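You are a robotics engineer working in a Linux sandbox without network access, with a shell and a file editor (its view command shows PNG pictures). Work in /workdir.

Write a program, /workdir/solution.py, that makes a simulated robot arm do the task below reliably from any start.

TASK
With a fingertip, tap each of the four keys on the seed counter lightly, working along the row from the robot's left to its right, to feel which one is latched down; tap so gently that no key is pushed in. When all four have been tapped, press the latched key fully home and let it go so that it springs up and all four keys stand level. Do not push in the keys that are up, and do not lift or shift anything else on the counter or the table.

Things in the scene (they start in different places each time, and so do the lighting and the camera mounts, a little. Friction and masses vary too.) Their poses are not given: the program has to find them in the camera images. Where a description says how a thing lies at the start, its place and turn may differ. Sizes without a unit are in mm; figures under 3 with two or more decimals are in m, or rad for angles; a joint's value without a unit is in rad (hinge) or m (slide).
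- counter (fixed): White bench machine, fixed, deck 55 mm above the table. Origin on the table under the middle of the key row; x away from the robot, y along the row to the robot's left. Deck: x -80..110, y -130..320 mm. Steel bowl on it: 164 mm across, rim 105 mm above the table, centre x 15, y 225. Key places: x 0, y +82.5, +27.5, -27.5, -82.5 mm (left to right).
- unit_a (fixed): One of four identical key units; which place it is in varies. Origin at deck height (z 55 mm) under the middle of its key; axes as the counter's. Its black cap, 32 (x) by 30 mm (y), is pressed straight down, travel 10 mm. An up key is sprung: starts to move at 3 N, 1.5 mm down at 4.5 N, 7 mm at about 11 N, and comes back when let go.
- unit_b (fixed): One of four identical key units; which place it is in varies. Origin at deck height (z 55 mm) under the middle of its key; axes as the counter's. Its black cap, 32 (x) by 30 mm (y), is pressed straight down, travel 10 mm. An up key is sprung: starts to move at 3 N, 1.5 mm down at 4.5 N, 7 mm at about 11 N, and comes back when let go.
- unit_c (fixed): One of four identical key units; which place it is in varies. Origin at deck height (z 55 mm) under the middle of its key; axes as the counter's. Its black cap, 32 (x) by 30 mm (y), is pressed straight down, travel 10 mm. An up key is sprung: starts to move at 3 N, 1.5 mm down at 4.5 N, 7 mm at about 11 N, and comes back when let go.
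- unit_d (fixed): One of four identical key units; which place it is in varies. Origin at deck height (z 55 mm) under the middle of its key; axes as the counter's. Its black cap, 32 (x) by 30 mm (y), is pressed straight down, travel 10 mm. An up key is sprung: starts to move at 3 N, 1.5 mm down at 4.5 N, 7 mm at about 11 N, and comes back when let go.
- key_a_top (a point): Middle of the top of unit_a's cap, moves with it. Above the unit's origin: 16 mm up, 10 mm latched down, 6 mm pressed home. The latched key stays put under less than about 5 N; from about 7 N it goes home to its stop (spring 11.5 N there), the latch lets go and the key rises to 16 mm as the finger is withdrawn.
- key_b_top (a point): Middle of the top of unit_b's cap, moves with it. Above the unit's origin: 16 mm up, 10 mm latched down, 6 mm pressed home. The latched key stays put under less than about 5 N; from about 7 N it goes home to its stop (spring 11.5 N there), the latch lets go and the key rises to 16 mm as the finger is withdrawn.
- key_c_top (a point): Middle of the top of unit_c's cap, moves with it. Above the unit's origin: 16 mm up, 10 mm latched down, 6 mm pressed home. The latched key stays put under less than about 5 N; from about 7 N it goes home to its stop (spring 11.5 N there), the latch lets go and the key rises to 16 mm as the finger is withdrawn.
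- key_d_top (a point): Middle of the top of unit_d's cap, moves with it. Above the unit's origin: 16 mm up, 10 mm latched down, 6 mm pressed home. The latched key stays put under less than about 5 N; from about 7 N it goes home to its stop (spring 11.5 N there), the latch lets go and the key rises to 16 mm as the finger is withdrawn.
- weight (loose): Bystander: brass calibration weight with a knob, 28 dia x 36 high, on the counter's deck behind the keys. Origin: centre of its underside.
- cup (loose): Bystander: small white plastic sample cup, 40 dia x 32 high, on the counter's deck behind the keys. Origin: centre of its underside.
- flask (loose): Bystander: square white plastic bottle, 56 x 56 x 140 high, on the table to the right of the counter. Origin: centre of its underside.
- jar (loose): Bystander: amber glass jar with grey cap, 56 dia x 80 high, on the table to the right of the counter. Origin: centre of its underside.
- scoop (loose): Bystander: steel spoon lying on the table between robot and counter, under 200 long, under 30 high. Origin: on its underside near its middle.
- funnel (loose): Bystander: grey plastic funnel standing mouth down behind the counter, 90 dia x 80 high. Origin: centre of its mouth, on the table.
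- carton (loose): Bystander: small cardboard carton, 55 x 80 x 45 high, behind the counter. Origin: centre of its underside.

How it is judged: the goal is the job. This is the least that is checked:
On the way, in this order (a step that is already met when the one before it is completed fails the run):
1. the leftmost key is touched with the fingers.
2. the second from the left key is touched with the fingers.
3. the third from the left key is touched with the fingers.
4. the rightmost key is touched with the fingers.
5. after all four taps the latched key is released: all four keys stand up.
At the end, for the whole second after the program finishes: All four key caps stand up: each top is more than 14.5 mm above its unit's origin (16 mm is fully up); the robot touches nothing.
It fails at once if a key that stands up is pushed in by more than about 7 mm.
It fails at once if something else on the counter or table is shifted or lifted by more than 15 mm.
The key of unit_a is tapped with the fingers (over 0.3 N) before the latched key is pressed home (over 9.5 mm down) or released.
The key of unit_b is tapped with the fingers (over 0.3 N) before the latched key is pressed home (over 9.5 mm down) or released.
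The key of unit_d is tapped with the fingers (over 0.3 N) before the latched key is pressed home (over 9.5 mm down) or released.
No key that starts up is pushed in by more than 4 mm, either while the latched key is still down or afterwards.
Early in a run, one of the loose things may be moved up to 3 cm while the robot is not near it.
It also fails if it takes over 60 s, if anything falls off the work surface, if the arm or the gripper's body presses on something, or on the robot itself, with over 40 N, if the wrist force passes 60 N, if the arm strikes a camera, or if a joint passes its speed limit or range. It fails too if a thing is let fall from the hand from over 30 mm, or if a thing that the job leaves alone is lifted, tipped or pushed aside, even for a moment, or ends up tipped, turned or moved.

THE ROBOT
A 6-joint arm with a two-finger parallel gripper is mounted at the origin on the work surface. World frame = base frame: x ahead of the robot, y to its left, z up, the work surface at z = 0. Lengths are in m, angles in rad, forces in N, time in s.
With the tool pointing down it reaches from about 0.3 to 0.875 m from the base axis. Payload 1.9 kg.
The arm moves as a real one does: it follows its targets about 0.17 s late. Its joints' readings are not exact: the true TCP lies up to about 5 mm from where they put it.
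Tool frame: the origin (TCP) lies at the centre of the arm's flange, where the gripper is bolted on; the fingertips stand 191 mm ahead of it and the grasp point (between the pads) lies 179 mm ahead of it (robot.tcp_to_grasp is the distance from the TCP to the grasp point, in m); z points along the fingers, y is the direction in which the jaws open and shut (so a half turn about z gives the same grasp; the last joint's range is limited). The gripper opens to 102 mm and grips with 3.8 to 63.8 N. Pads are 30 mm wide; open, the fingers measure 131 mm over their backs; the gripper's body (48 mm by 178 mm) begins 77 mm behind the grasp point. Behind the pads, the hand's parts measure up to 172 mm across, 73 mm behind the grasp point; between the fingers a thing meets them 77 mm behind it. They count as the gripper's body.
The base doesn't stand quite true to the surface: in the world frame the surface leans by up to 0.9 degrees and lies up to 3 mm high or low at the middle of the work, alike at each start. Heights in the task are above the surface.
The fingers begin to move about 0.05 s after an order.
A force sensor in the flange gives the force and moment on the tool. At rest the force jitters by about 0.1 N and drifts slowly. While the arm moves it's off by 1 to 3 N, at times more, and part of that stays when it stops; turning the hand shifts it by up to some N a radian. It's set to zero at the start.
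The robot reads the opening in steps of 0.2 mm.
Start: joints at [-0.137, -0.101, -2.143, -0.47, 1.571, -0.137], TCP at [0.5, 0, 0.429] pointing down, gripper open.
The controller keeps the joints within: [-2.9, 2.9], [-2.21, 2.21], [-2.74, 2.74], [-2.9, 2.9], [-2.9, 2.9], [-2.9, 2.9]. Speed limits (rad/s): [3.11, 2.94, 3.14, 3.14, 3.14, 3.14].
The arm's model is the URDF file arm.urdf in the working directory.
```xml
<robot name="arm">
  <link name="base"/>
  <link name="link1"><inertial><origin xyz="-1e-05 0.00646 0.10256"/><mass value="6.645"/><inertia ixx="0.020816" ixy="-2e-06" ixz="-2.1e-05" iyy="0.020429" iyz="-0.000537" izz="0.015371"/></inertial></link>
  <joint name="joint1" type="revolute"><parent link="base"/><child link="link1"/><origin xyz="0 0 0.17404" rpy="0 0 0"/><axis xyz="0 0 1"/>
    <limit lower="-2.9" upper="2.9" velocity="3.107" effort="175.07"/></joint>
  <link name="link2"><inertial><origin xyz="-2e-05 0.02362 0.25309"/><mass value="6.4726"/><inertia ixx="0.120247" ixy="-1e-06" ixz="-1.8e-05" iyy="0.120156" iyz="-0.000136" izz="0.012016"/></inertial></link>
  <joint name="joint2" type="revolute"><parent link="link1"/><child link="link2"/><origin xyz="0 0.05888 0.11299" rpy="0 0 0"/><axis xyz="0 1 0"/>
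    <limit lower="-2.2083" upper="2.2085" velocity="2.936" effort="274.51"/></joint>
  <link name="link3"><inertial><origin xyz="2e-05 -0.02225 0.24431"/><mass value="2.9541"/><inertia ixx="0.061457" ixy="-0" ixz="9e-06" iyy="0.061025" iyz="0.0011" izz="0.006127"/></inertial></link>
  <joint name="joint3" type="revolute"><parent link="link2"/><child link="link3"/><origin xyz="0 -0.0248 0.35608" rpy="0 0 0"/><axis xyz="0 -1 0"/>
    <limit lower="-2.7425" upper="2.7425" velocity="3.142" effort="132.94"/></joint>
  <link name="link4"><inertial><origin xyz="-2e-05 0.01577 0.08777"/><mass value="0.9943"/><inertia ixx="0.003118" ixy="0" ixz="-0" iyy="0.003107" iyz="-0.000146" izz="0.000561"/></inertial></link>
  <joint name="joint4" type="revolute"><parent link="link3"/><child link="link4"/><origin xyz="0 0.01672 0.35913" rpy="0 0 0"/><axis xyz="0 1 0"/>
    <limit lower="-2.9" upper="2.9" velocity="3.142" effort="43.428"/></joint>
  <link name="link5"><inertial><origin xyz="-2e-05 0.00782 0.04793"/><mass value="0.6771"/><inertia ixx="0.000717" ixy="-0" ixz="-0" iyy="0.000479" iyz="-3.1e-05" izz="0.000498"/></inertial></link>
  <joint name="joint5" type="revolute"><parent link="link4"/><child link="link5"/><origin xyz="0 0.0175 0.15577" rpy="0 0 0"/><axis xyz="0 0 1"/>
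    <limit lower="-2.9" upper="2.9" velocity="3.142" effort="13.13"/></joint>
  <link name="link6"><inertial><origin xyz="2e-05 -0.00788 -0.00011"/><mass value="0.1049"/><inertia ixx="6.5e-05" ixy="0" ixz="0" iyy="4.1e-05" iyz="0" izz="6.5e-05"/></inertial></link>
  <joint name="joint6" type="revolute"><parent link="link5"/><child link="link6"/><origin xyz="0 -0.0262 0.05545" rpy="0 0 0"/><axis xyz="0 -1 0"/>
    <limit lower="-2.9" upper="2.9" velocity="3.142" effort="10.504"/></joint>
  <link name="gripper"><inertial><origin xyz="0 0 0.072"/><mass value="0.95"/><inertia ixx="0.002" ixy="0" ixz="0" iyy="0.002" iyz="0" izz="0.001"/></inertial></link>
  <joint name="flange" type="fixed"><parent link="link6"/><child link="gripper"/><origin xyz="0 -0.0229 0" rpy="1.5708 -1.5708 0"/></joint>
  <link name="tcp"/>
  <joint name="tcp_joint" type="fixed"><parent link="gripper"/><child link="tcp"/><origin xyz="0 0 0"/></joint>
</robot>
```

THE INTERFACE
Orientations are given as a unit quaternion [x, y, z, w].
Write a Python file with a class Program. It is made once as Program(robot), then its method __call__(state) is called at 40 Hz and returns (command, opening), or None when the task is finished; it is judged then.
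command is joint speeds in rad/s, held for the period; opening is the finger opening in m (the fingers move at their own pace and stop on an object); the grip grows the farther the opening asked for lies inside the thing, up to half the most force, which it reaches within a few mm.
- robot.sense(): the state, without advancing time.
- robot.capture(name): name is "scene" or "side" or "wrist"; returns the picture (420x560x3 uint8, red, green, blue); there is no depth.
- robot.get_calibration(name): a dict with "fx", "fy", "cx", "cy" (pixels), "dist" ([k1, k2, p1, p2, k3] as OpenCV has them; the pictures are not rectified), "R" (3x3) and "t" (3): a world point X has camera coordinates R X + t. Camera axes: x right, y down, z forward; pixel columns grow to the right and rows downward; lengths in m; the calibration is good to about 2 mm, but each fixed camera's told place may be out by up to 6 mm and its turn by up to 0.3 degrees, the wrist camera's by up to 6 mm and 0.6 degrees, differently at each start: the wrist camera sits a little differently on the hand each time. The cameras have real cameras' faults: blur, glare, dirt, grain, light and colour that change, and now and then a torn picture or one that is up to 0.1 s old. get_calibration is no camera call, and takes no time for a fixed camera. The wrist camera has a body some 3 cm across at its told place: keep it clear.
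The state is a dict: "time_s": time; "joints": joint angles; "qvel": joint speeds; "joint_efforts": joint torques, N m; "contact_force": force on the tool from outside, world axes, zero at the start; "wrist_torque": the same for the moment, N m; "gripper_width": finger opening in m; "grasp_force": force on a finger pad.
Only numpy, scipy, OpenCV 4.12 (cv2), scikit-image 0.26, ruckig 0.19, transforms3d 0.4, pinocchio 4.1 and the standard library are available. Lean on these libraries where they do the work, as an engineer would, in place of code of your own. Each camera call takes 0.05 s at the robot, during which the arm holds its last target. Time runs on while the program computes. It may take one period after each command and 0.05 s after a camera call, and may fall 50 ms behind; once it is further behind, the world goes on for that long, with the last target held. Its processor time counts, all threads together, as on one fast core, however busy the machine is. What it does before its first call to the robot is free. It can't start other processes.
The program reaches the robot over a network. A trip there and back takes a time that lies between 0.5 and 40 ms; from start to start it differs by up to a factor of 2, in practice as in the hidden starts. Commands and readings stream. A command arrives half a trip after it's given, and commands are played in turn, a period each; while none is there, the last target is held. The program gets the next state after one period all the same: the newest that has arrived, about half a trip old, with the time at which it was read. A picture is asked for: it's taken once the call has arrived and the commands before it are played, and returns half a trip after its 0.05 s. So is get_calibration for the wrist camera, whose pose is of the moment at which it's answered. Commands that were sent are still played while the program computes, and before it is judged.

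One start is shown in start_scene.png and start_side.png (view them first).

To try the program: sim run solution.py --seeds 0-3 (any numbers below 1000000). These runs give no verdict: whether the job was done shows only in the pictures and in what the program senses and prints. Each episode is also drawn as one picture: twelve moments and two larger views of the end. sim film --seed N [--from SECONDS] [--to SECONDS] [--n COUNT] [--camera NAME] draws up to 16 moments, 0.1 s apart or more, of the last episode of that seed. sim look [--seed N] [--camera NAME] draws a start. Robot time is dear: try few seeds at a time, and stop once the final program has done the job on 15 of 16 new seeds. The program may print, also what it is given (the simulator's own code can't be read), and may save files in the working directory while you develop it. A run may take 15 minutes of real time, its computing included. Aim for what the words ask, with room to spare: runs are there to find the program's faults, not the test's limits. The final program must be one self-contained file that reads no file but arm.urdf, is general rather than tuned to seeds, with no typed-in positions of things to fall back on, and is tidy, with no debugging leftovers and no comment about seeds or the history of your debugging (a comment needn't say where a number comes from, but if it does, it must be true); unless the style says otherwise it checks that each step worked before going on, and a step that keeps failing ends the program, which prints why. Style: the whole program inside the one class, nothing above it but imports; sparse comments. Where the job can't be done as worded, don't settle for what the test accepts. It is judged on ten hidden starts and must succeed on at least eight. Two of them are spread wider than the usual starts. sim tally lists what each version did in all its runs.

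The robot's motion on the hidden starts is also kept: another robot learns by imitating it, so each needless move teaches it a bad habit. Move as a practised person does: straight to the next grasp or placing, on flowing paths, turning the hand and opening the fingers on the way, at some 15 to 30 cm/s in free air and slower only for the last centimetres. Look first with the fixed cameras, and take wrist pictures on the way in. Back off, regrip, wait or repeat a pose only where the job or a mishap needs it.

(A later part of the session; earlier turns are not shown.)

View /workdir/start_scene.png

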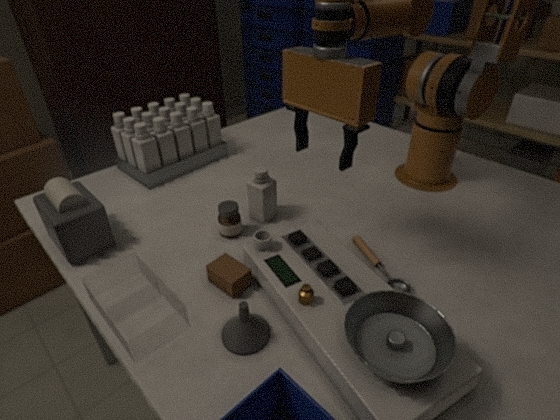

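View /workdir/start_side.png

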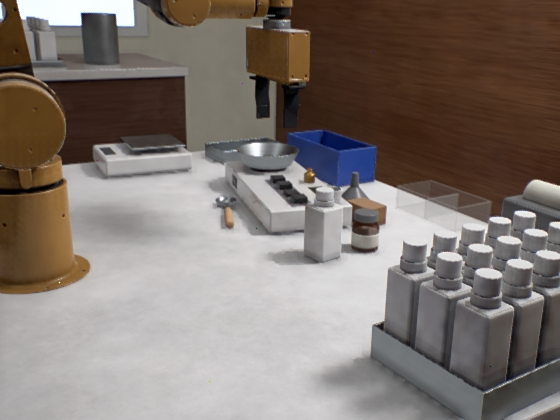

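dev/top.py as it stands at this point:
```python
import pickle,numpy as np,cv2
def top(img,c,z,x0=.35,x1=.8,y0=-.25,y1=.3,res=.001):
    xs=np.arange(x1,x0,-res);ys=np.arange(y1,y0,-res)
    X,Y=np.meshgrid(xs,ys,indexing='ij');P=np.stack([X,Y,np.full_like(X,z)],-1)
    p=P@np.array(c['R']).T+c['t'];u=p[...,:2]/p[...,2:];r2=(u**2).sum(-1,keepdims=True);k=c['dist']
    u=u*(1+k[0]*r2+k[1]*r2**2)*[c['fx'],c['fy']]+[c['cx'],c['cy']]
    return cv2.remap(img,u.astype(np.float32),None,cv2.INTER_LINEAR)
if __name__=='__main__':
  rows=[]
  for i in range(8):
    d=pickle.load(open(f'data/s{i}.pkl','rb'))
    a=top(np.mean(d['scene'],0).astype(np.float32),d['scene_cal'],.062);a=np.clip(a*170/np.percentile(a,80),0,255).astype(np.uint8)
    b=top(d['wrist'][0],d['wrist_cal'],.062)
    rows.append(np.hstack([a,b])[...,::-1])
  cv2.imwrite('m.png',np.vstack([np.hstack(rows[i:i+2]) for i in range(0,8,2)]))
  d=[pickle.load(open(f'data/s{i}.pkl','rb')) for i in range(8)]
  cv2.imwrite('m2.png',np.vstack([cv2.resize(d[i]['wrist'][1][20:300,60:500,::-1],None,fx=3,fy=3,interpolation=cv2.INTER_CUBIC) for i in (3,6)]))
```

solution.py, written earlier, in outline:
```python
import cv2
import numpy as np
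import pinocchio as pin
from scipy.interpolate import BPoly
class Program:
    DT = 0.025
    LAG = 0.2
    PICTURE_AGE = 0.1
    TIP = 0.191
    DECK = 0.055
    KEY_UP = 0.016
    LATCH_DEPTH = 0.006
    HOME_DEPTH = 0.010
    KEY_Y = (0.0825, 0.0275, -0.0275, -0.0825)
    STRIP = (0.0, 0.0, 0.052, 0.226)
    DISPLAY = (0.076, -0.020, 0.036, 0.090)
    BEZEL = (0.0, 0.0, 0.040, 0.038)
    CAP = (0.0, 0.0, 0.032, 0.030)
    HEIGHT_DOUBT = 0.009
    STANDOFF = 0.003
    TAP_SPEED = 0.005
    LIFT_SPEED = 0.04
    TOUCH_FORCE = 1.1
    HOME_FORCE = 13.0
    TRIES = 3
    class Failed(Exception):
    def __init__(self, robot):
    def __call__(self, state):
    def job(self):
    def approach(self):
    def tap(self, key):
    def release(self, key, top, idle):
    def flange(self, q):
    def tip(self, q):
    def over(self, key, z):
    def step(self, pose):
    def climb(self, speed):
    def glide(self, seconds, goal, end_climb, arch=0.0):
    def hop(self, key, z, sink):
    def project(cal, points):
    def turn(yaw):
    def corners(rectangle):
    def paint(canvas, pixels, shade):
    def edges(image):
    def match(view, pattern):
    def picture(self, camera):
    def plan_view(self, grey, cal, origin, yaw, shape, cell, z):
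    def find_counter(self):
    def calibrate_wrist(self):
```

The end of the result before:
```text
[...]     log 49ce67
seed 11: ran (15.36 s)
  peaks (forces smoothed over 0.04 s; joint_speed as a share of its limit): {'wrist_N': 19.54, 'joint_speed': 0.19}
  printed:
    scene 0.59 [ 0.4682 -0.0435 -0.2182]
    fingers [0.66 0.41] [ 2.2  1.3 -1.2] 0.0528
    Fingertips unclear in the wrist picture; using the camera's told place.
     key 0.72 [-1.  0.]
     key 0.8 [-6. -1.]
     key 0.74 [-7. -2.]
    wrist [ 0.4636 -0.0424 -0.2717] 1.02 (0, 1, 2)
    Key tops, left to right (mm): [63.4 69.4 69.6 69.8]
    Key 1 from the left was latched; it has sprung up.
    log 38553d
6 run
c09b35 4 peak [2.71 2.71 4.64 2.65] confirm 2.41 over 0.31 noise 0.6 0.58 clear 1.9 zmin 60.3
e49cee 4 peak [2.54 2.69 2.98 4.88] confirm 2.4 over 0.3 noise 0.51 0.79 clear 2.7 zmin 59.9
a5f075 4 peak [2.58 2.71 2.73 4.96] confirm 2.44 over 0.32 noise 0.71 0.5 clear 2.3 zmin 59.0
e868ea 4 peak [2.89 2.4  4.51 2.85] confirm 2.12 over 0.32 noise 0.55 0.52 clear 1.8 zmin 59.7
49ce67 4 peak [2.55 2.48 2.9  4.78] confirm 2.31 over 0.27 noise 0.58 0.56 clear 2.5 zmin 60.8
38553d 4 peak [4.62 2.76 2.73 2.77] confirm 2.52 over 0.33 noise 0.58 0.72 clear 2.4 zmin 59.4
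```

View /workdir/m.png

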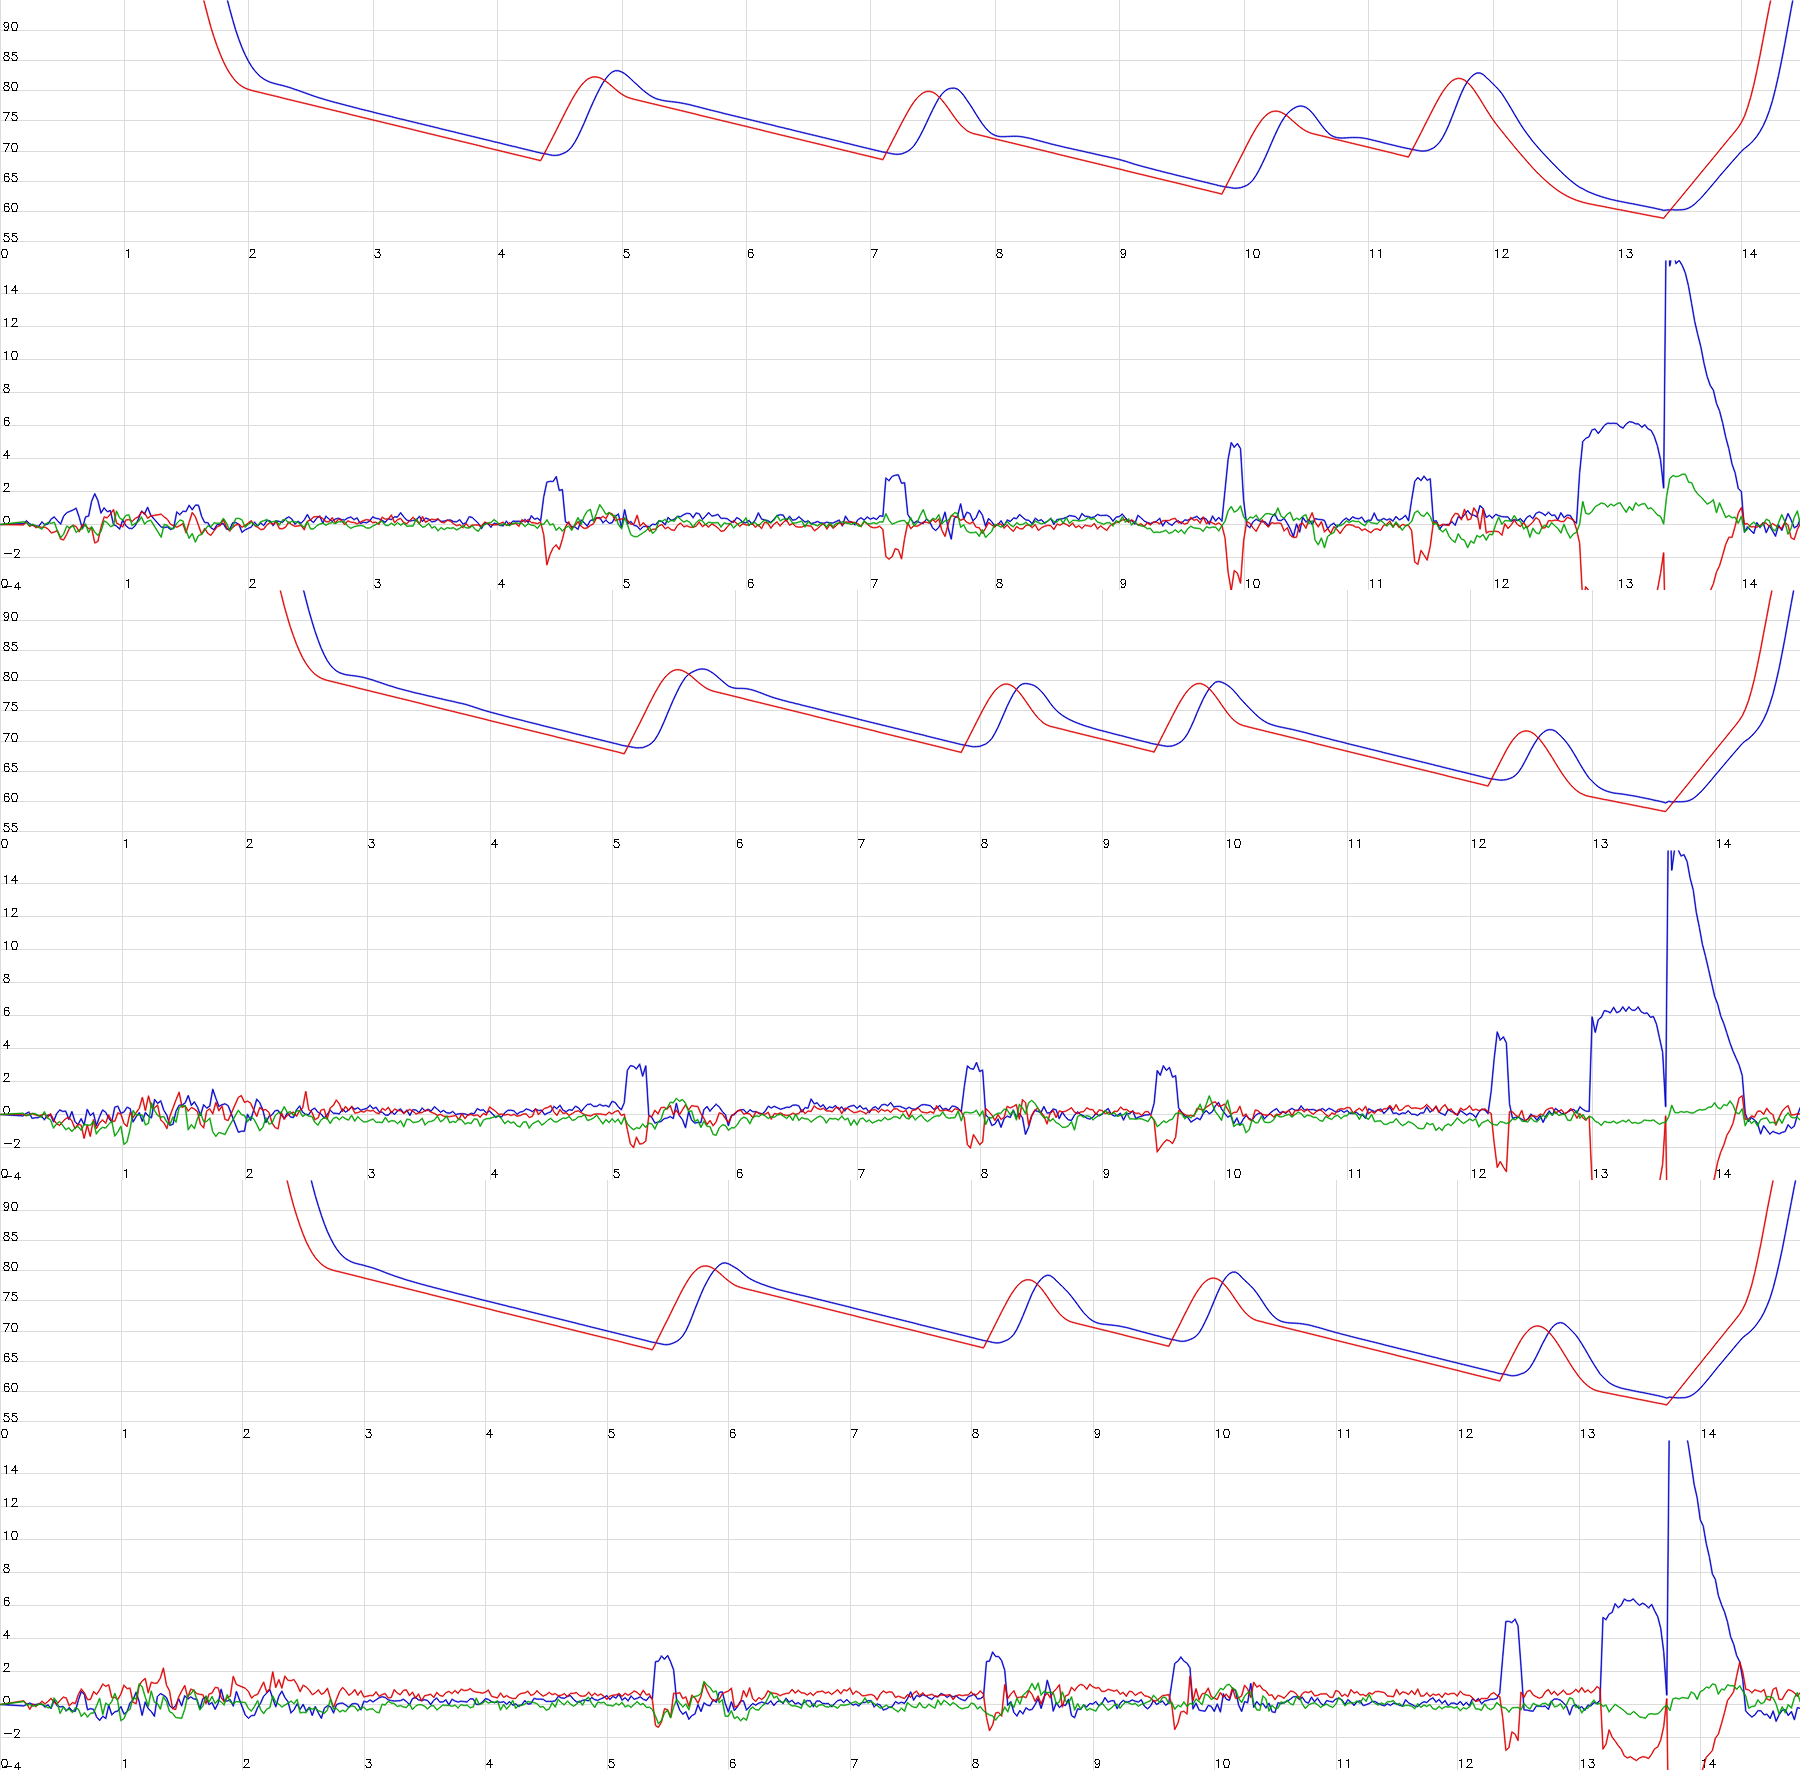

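```bash
cd /workdir; python3 -c "
import pickle,numpy as np,cv2,sys
sys.path.insert(0,'dev');from top import top
R=[]
for n in ['a5f075','38553d','49ce67']:
    d=pickle.load(open(f'logs/{n}.pkl','rb'));P=[p for k,p in d['pics']]
    a=top(np.mean(P[:2],0).astype(np.float32),d['cals']['scene'],.06,.3,.72,-.25,.31)[:420,:560];a=np.clip(a*170/np.percentile(a,80),0,255).astype(np.uint8)
    R.append(np.hstack([np.clip(P[0]*1.8,0,255).astype(np.uint8),a,P[2],P[-1]])[...,::-1])
cv2.imwrite('m.png',np.vstack(R))"
```

View /workdir/m.png

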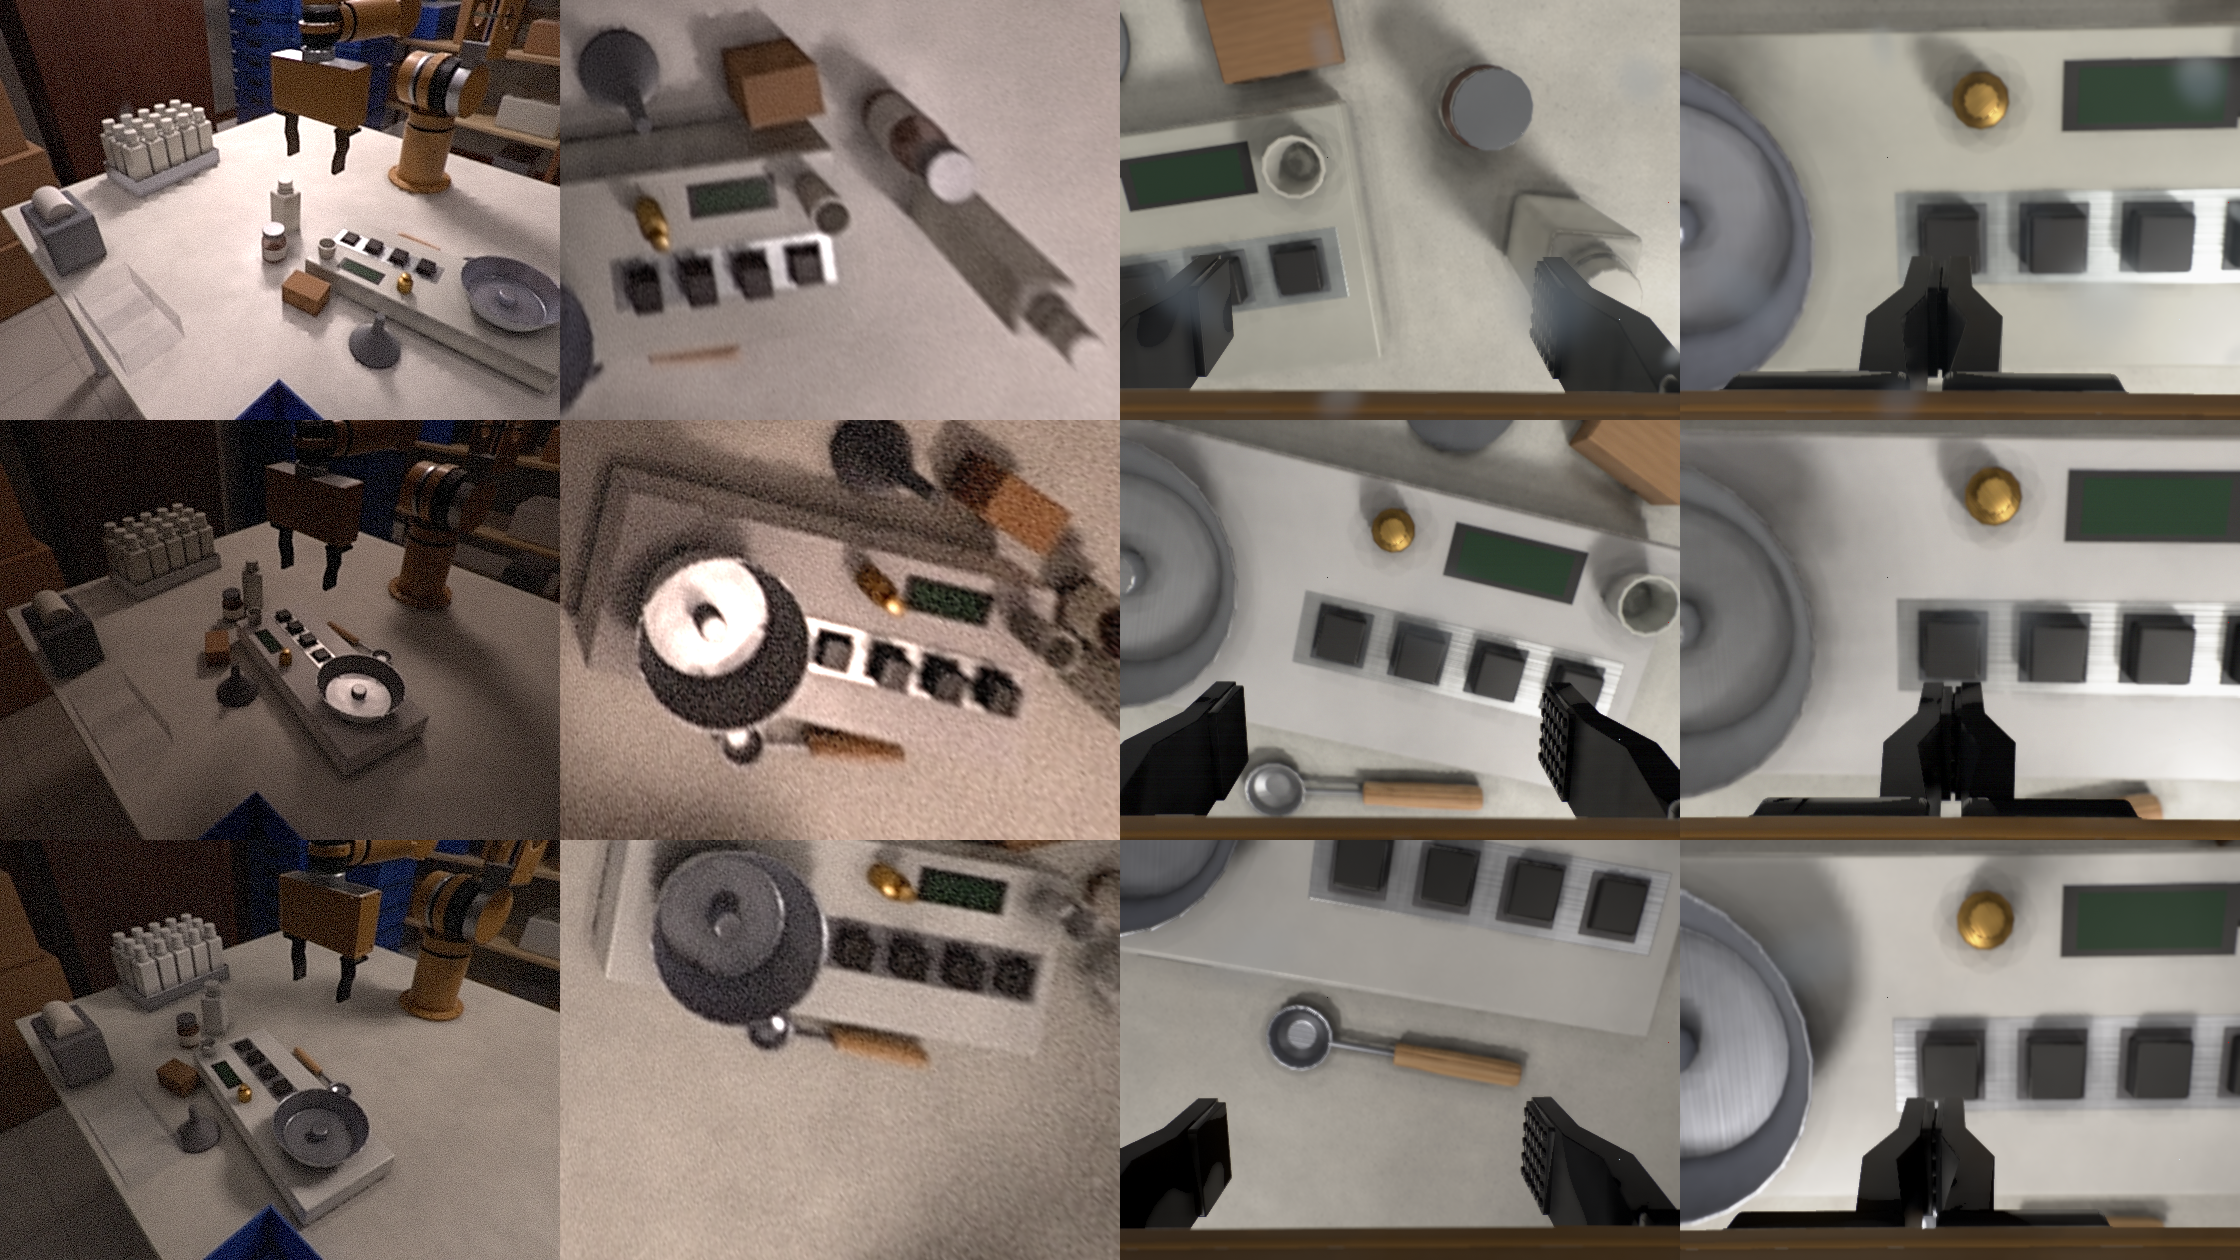

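```bash
cd /workdir; mkdir -p looks; for s in $(seq 100 159); do f=$(sim look --seed $s --camera scene | awk '{print $2}'); mv $f looks/$s.png; done; ls looks | wc -l
cat > dev/sc.py <<'E'
import sys,pickle,glob,numpy as np,cv2
sys.path.insert(0,'.')
from solution import Program
p=Program(None)
D=[pickle.load(open(f,'rb')) for f in sorted(glob.glob('logs/*.pkl'))]
S=[(np.mean([cv2.cvtColor(x[1],cv2.COLOR_RGB2GRAY) for x in d['pics'][:2]],0).astype(np.float32),d['cals']['scene']) for d in D]
cal=dict(S[0][1],R=np.mean([s[1]['R'] for s in S],0),t=np.mean([s[1]['t'] for s in S],0))
S+=[(cv2.imread(f,0).astype(np.float32),cal) for f in sorted(glob.glob('looks/*.png'))]
cell, origin = 0.0025, np.array([0.25, -0.45]);middle, half = np.array([0.03, 0.0]), np.array([0.075, 0.12])
def run(g,cal,shades,clip):
    grey = np.log(cv2.GaussianBlur(g, (0, 0), 0.8) + 5)
    view = p.plan_view(grey, cal, origin, 0.0, (360, 280), cell, 0.06)
    if clip:
        bg=cv2.medianBlur(np.uint8(view*40),61).astype(np.float32)/40
        view=np.minimum(view,bg+clip)
    best=None;Y=None
    for sh in shades:
      marks = [(p.STRIP, sh), (p.DISPLAY, 30)]+[((0.0, y) + p.BEZEL[2:], 30) for y in p.KEY_Y]
      for yaw in np.radians(np.arange(-45, 46, 2.5)):
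        turn=p.turn(yaw);pattern = np.full(np.round(2 * half[::-1] / cell).astype(int), 200, np.uint8)
        for mark, shade in marks: p.paint(pattern, ((p.corners(mark) - middle) @ turn.T + half) / cell, shade)
        m=cv2.matchTemplate(view,pattern.astype(np.float32),cv2.TM_CCOEFF_NORMED)
        if best is None: best=m;Y=np.full(m.shape,yaw)
        else: Y[m>best]=yaw;best=np.maximum(best,m)
    _,s,_,pl=cv2.minMaxLoc(best);yaw=Y[pl[1],pl[0]];cv2.circle(best,pl,12,0,-1)
    return s,s-best.max(),*(origin+np.array(pl)*cell+half-p.turn(yaw)@middle),yaw
np.set_printoptions(precision=2,suppress=True,linewidth=170)
ref=None
for shades,clip in [((130,),0),((130,255),0),((130,),.15),((160,),.15),((130,220),.15)]:
    r=np.array([run(g,c,shades,clip) for g,c in S]);ref=r if ref is None else ref
    print(shades,clip,'score',np.sort(r[:,0])[:5],'margin',np.sort(r[:,1])[:5],'wrong',(r[:,0]-r[:,1]).max().round(2),'maxdiff',np.abs(r-ref)[:,2:].max(0))
print(r[:,2:].min(0),r[:,2:].max(0))
E
python3 dev/sc.py
```

```text
60
(130,) 0 score [0.5  0.51 0.52 0.54 0.54] margin [0.   0.03 0.03 0.04 0.04] wrong 0.68 maxdiff [0. 0. 0.]
(130, 255) 0 score [0.52 0.53 0.54 0.55 0.59] margin [0.   0.01 0.02 0.02 0.04] wrong 0.68 maxdiff [0.06 0.3  0.74]
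(130,) 0.15 score [0.49 0.5  0.53 0.54 0.54] margin [0.   0.   0.03 0.04 0.04] wrong 0.67 maxdiff [0.03 0.38 1.44]
(160,) 0.15 score [0.46 0.48 0.49 0.51 0.52] margin [0.   0.   0.02 0.02 0.03] wrong 0.65 maxdiff [0.06 0.3  0.7 ]
(130, 220) 0.15 score [0.49 0.54 0.54 0.55 0.55] margin [0.   0.   0.01 0.01 0.04] wrong 0.67 maxdiff [0.06 0.3  0.7 ]
[ 0.41 -0.2  -0.79] [0.85 0.29 0.79]
```

```bash
cd /workdir; python3 - <<'E'
s=open('dev/sc.py').read()
s=s[:s.index('ref=None')]
open('dev/scb.py','w').write(s)
exec(s)
r=np.array([run(g,c,(130,),0) for g,c in S]);o=np.argsort(r[:,1])[:12];T=[]
for i in o:
    g,c=S[i];v=p.plan_view(cv2.GaussianBlur(g,(0,0),.7),c,origin,0.,(360*3//2,280*3//2),cell/1.5,.06);v=cv2.cvtColor(np.uint8(np.clip(v*190/np.percentile(v,85),0,255)),cv2.COLOR_GRAY2BGR)
    p.counter=r[i,2:]
    for k in range(4): cv2.circle(v,tuple(((p.over(k,0)[:2]-origin)/cell*1.5).astype(int)),3,(0,0,255),-1)
    cv2.putText(v,f'{i} {r[i,0]:.2f} {r[i,1]:.2f}',(5,20),0,.6,(0,255,0),2);T.append(v)
cv2.imwrite('m.png',np.vstack([np.hstack(T[i:i+4]) for i in (0,4,8)]))
E
```

View /workdir/m.png

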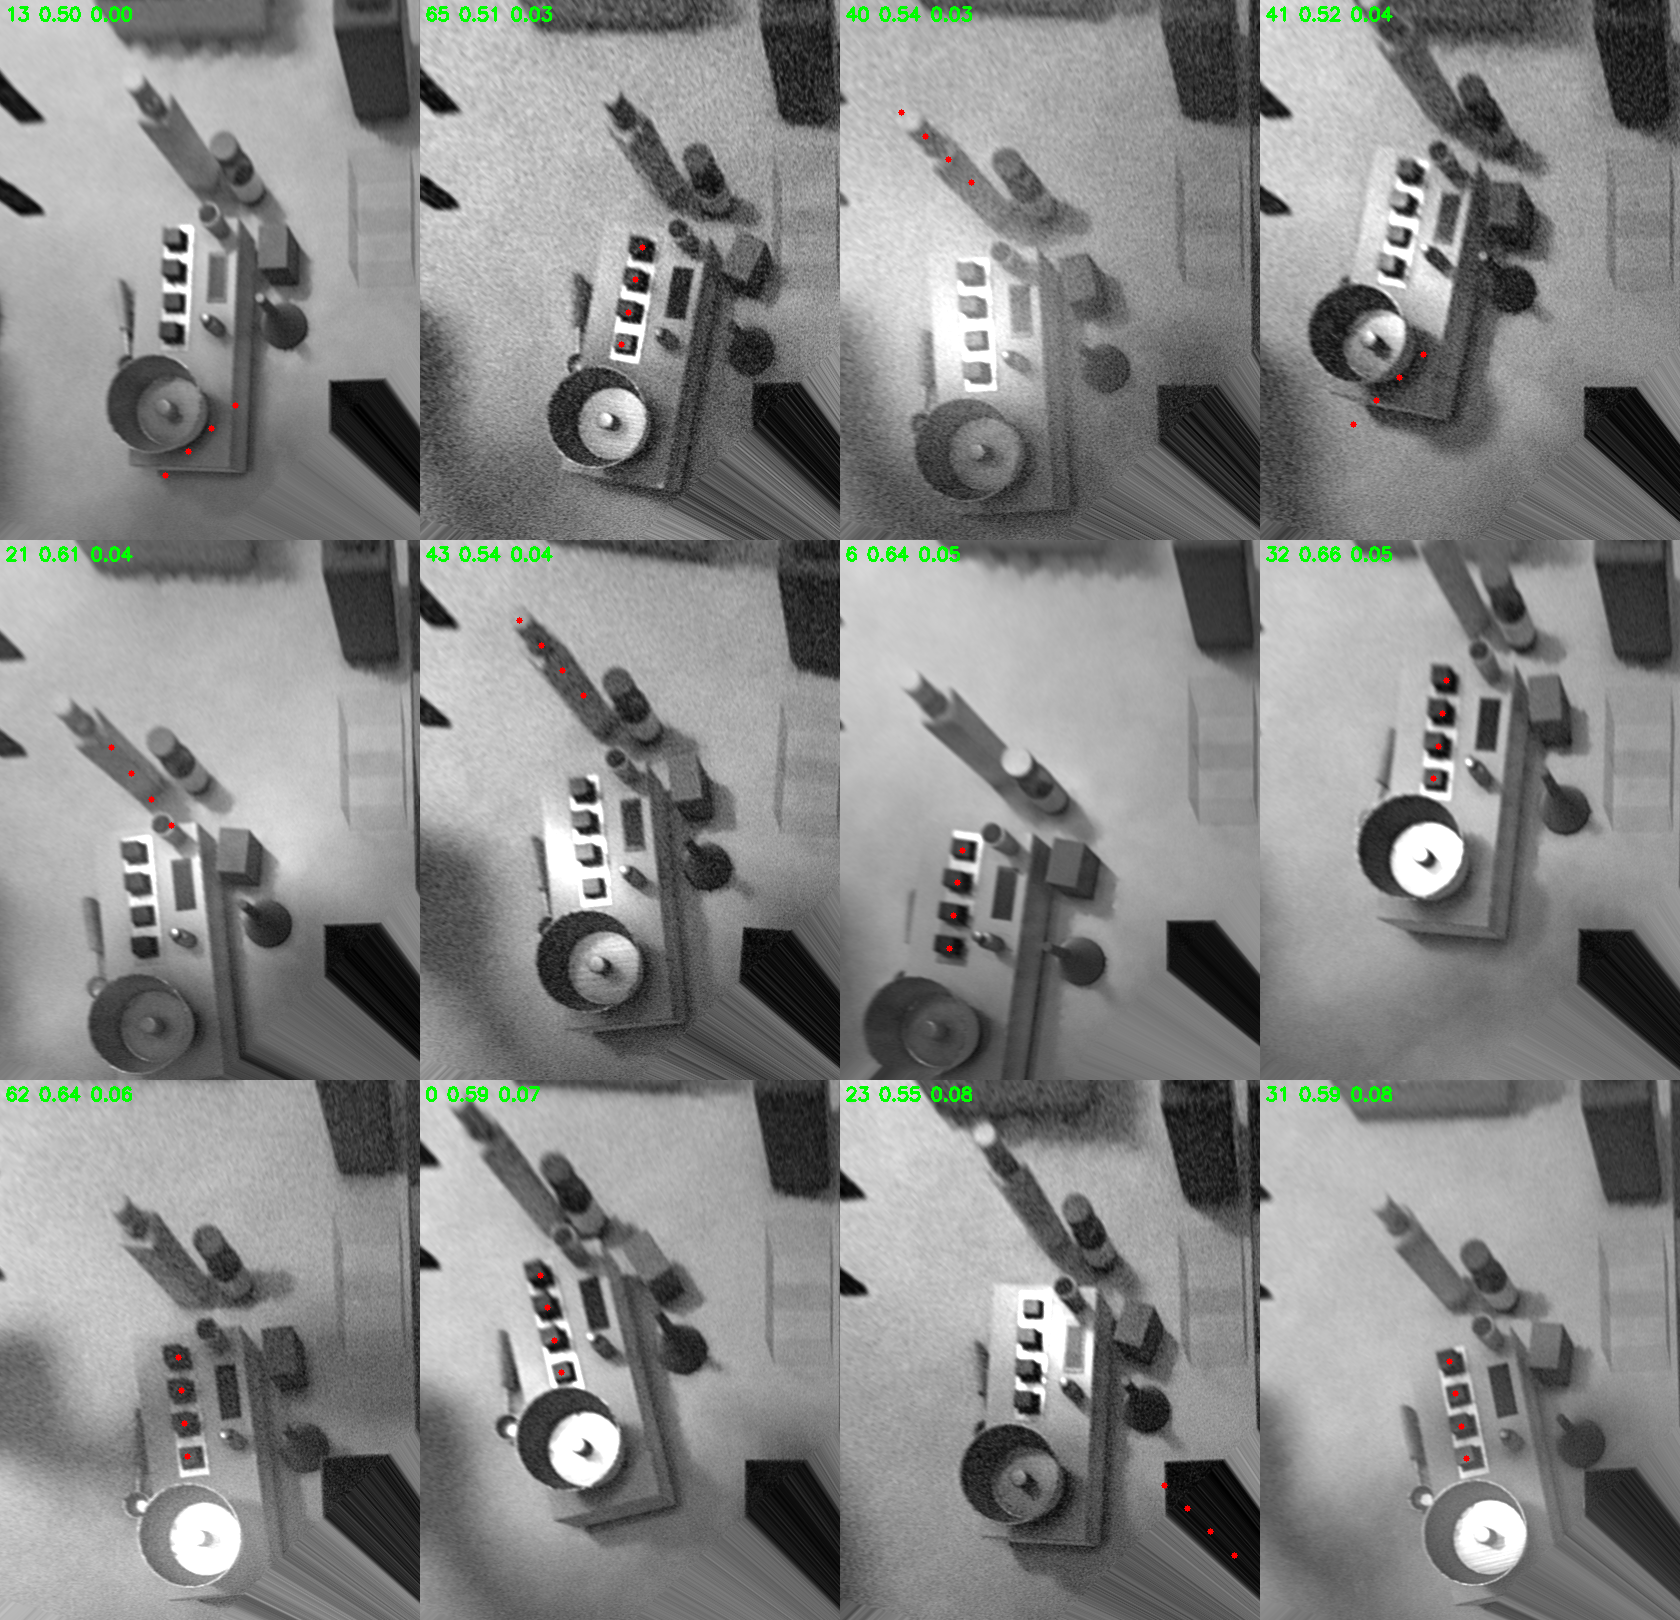

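```bash
cd /workdir; cat > dev/sc2.py <<'E'
exec(open('dev/scb.py').read())
import time
def edges(im,s):
    sm=cv2.GaussianBlur(im.astype(np.float32),(0,0),s)
    sl=np.dstack([cv2.Sobel(sm,-1,1,0),cv2.Sobel(sm,-1,0,1)])
    return sl/np.sqrt(np.linalg.norm(sl,axis=2,keepdims=True)+1e-3)
def dog(im,a,b):
    im=im.astype(np.float32);d=cv2.GaussianBlur(im,(0,0),a)-cv2.GaussianBlur(im,(0,0),b);return d
def sq(d): return d/np.sqrt(np.abs(d)+1e-3)
def run(g,cal,shades,f):
    grey = np.log(cv2.GaussianBlur(g, (0, 0), 0.8) + 5)
    view = f(p.plan_view(grey, cal, origin, 0.0, (360, 280), cell, 0.06))
    best=None
    for sh in shades:
      marks = [(p.STRIP, sh), (p.DISPLAY, 30)]+[((0.0, y) + p.BEZEL[2:], 30) for y in p.KEY_Y]
      for yaw in np.radians(np.arange(-45, 46, 2.5)):
        turn=p.turn(yaw);pattern = np.full(np.round(2 * half[::-1] / cell).astype(int), 200, np.uint8)
        for mark, shade in marks: p.paint(pattern, ((p.corners(mark) - middle) @ turn.T + half) / cell, shade)
        m=cv2.matchTemplate(view,f(pattern),cv2.TM_CCOEFF_NORMED)
        if best is None: best=m;Y=np.full(m.shape,yaw)
        else: Y[m>best]=yaw;best=np.maximum(best,m)
    _,s,_,pl=cv2.minMaxLoc(best);yaw=Y[pl[1],pl[0]];cv2.circle(best,pl,12,0,-1)
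    return s,s-best.max(),*(origin+np.array(pl)*cell+half-p.turn(yaw)@middle),yaw
np.set_printoptions(precision=2,suppress=True,linewidth=200)
if __name__=='__main__':
  for name,f in [('e1.2',lambda x:edges(x,1.2)),('e2',lambda x:edges(x,2)),('dog',lambda x:dog(x,1.5,5)),('sqdog',lambda x:sq(dog(x,1.5,5)))]:
    for shades in [(200,),(150,255)]:
        t=time.time();r=np.array([run(g,c,shades,f) for g,c in S])
        print(name,shades,'score',np.sort(r[:,0])[:4],'margin',np.sort(r[:,1])[:4],'wrong',(r[:,0]-r[:,1]).max().round(2),r[:,2:].min(0),r[:,2:].max(0),round((time.time()-t)/len(S),2))
E
python3 dev/sc2.py
```

```text
e1.2 (200,) score [0.51 0.51 0.51 0.56] margin [0.01 0.05 0.07 0.08] wrong 0.63 [ 0.42 -0.16 -0.26] [0.61 0.15 0.31] 0.22
e1.2 (150, 255) score [0.5  0.51 0.52 0.54] margin [0.02 0.03 0.05 0.07] wrong 0.63 [ 0.42 -0.16 -0.31] [0.61 0.15 0.31] 0.41
e2 (200,) score [0.54 0.56 0.58 0.59] margin [0.   0.03 0.07 0.09] wrong 0.7 [ 0.42 -0.16 -0.31] [0.61 0.15 0.31] 0.22
e2 (150, 255) score [0.56 0.58 0.59 0.62] margin [0.01 0.05 0.07 0.08] wrong 0.71 [ 0.42 -0.16 -0.31] [0.61 0.15 0.31] 0.45
dog (200,) score [0.59 0.6  0.61 0.65] margin [0.02 0.03 0.05 0.08] wrong 0.69 [ 0.42 -0.16 -0.31] [0.61 0.15 0.31] 0.07
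dog (150, 255) score [0.61 0.63 0.63 0.64] margin [0.02 0.02 0.05 0.08] wrong 0.7 [ 0.42 -0.16 -0.31] [0.61 0.15 0.35] 0.14
sqdog (200,) score [0.58 0.59 0.63 0.65] margin [0.04 0.04 0.06 0.1 ] wrong 0.7 [ 0.42 -0.16 -0.31] [0.61 0.15 0.31] 0.08
sqdog (150, 255) score [0.6  0.61 0.64 0.65] margin [0.02 0.05 0.08 0.11] wrong 0.68 [ 0.42 -0.16 -0.31] [0.61 0.15 0.35] 0.15
```

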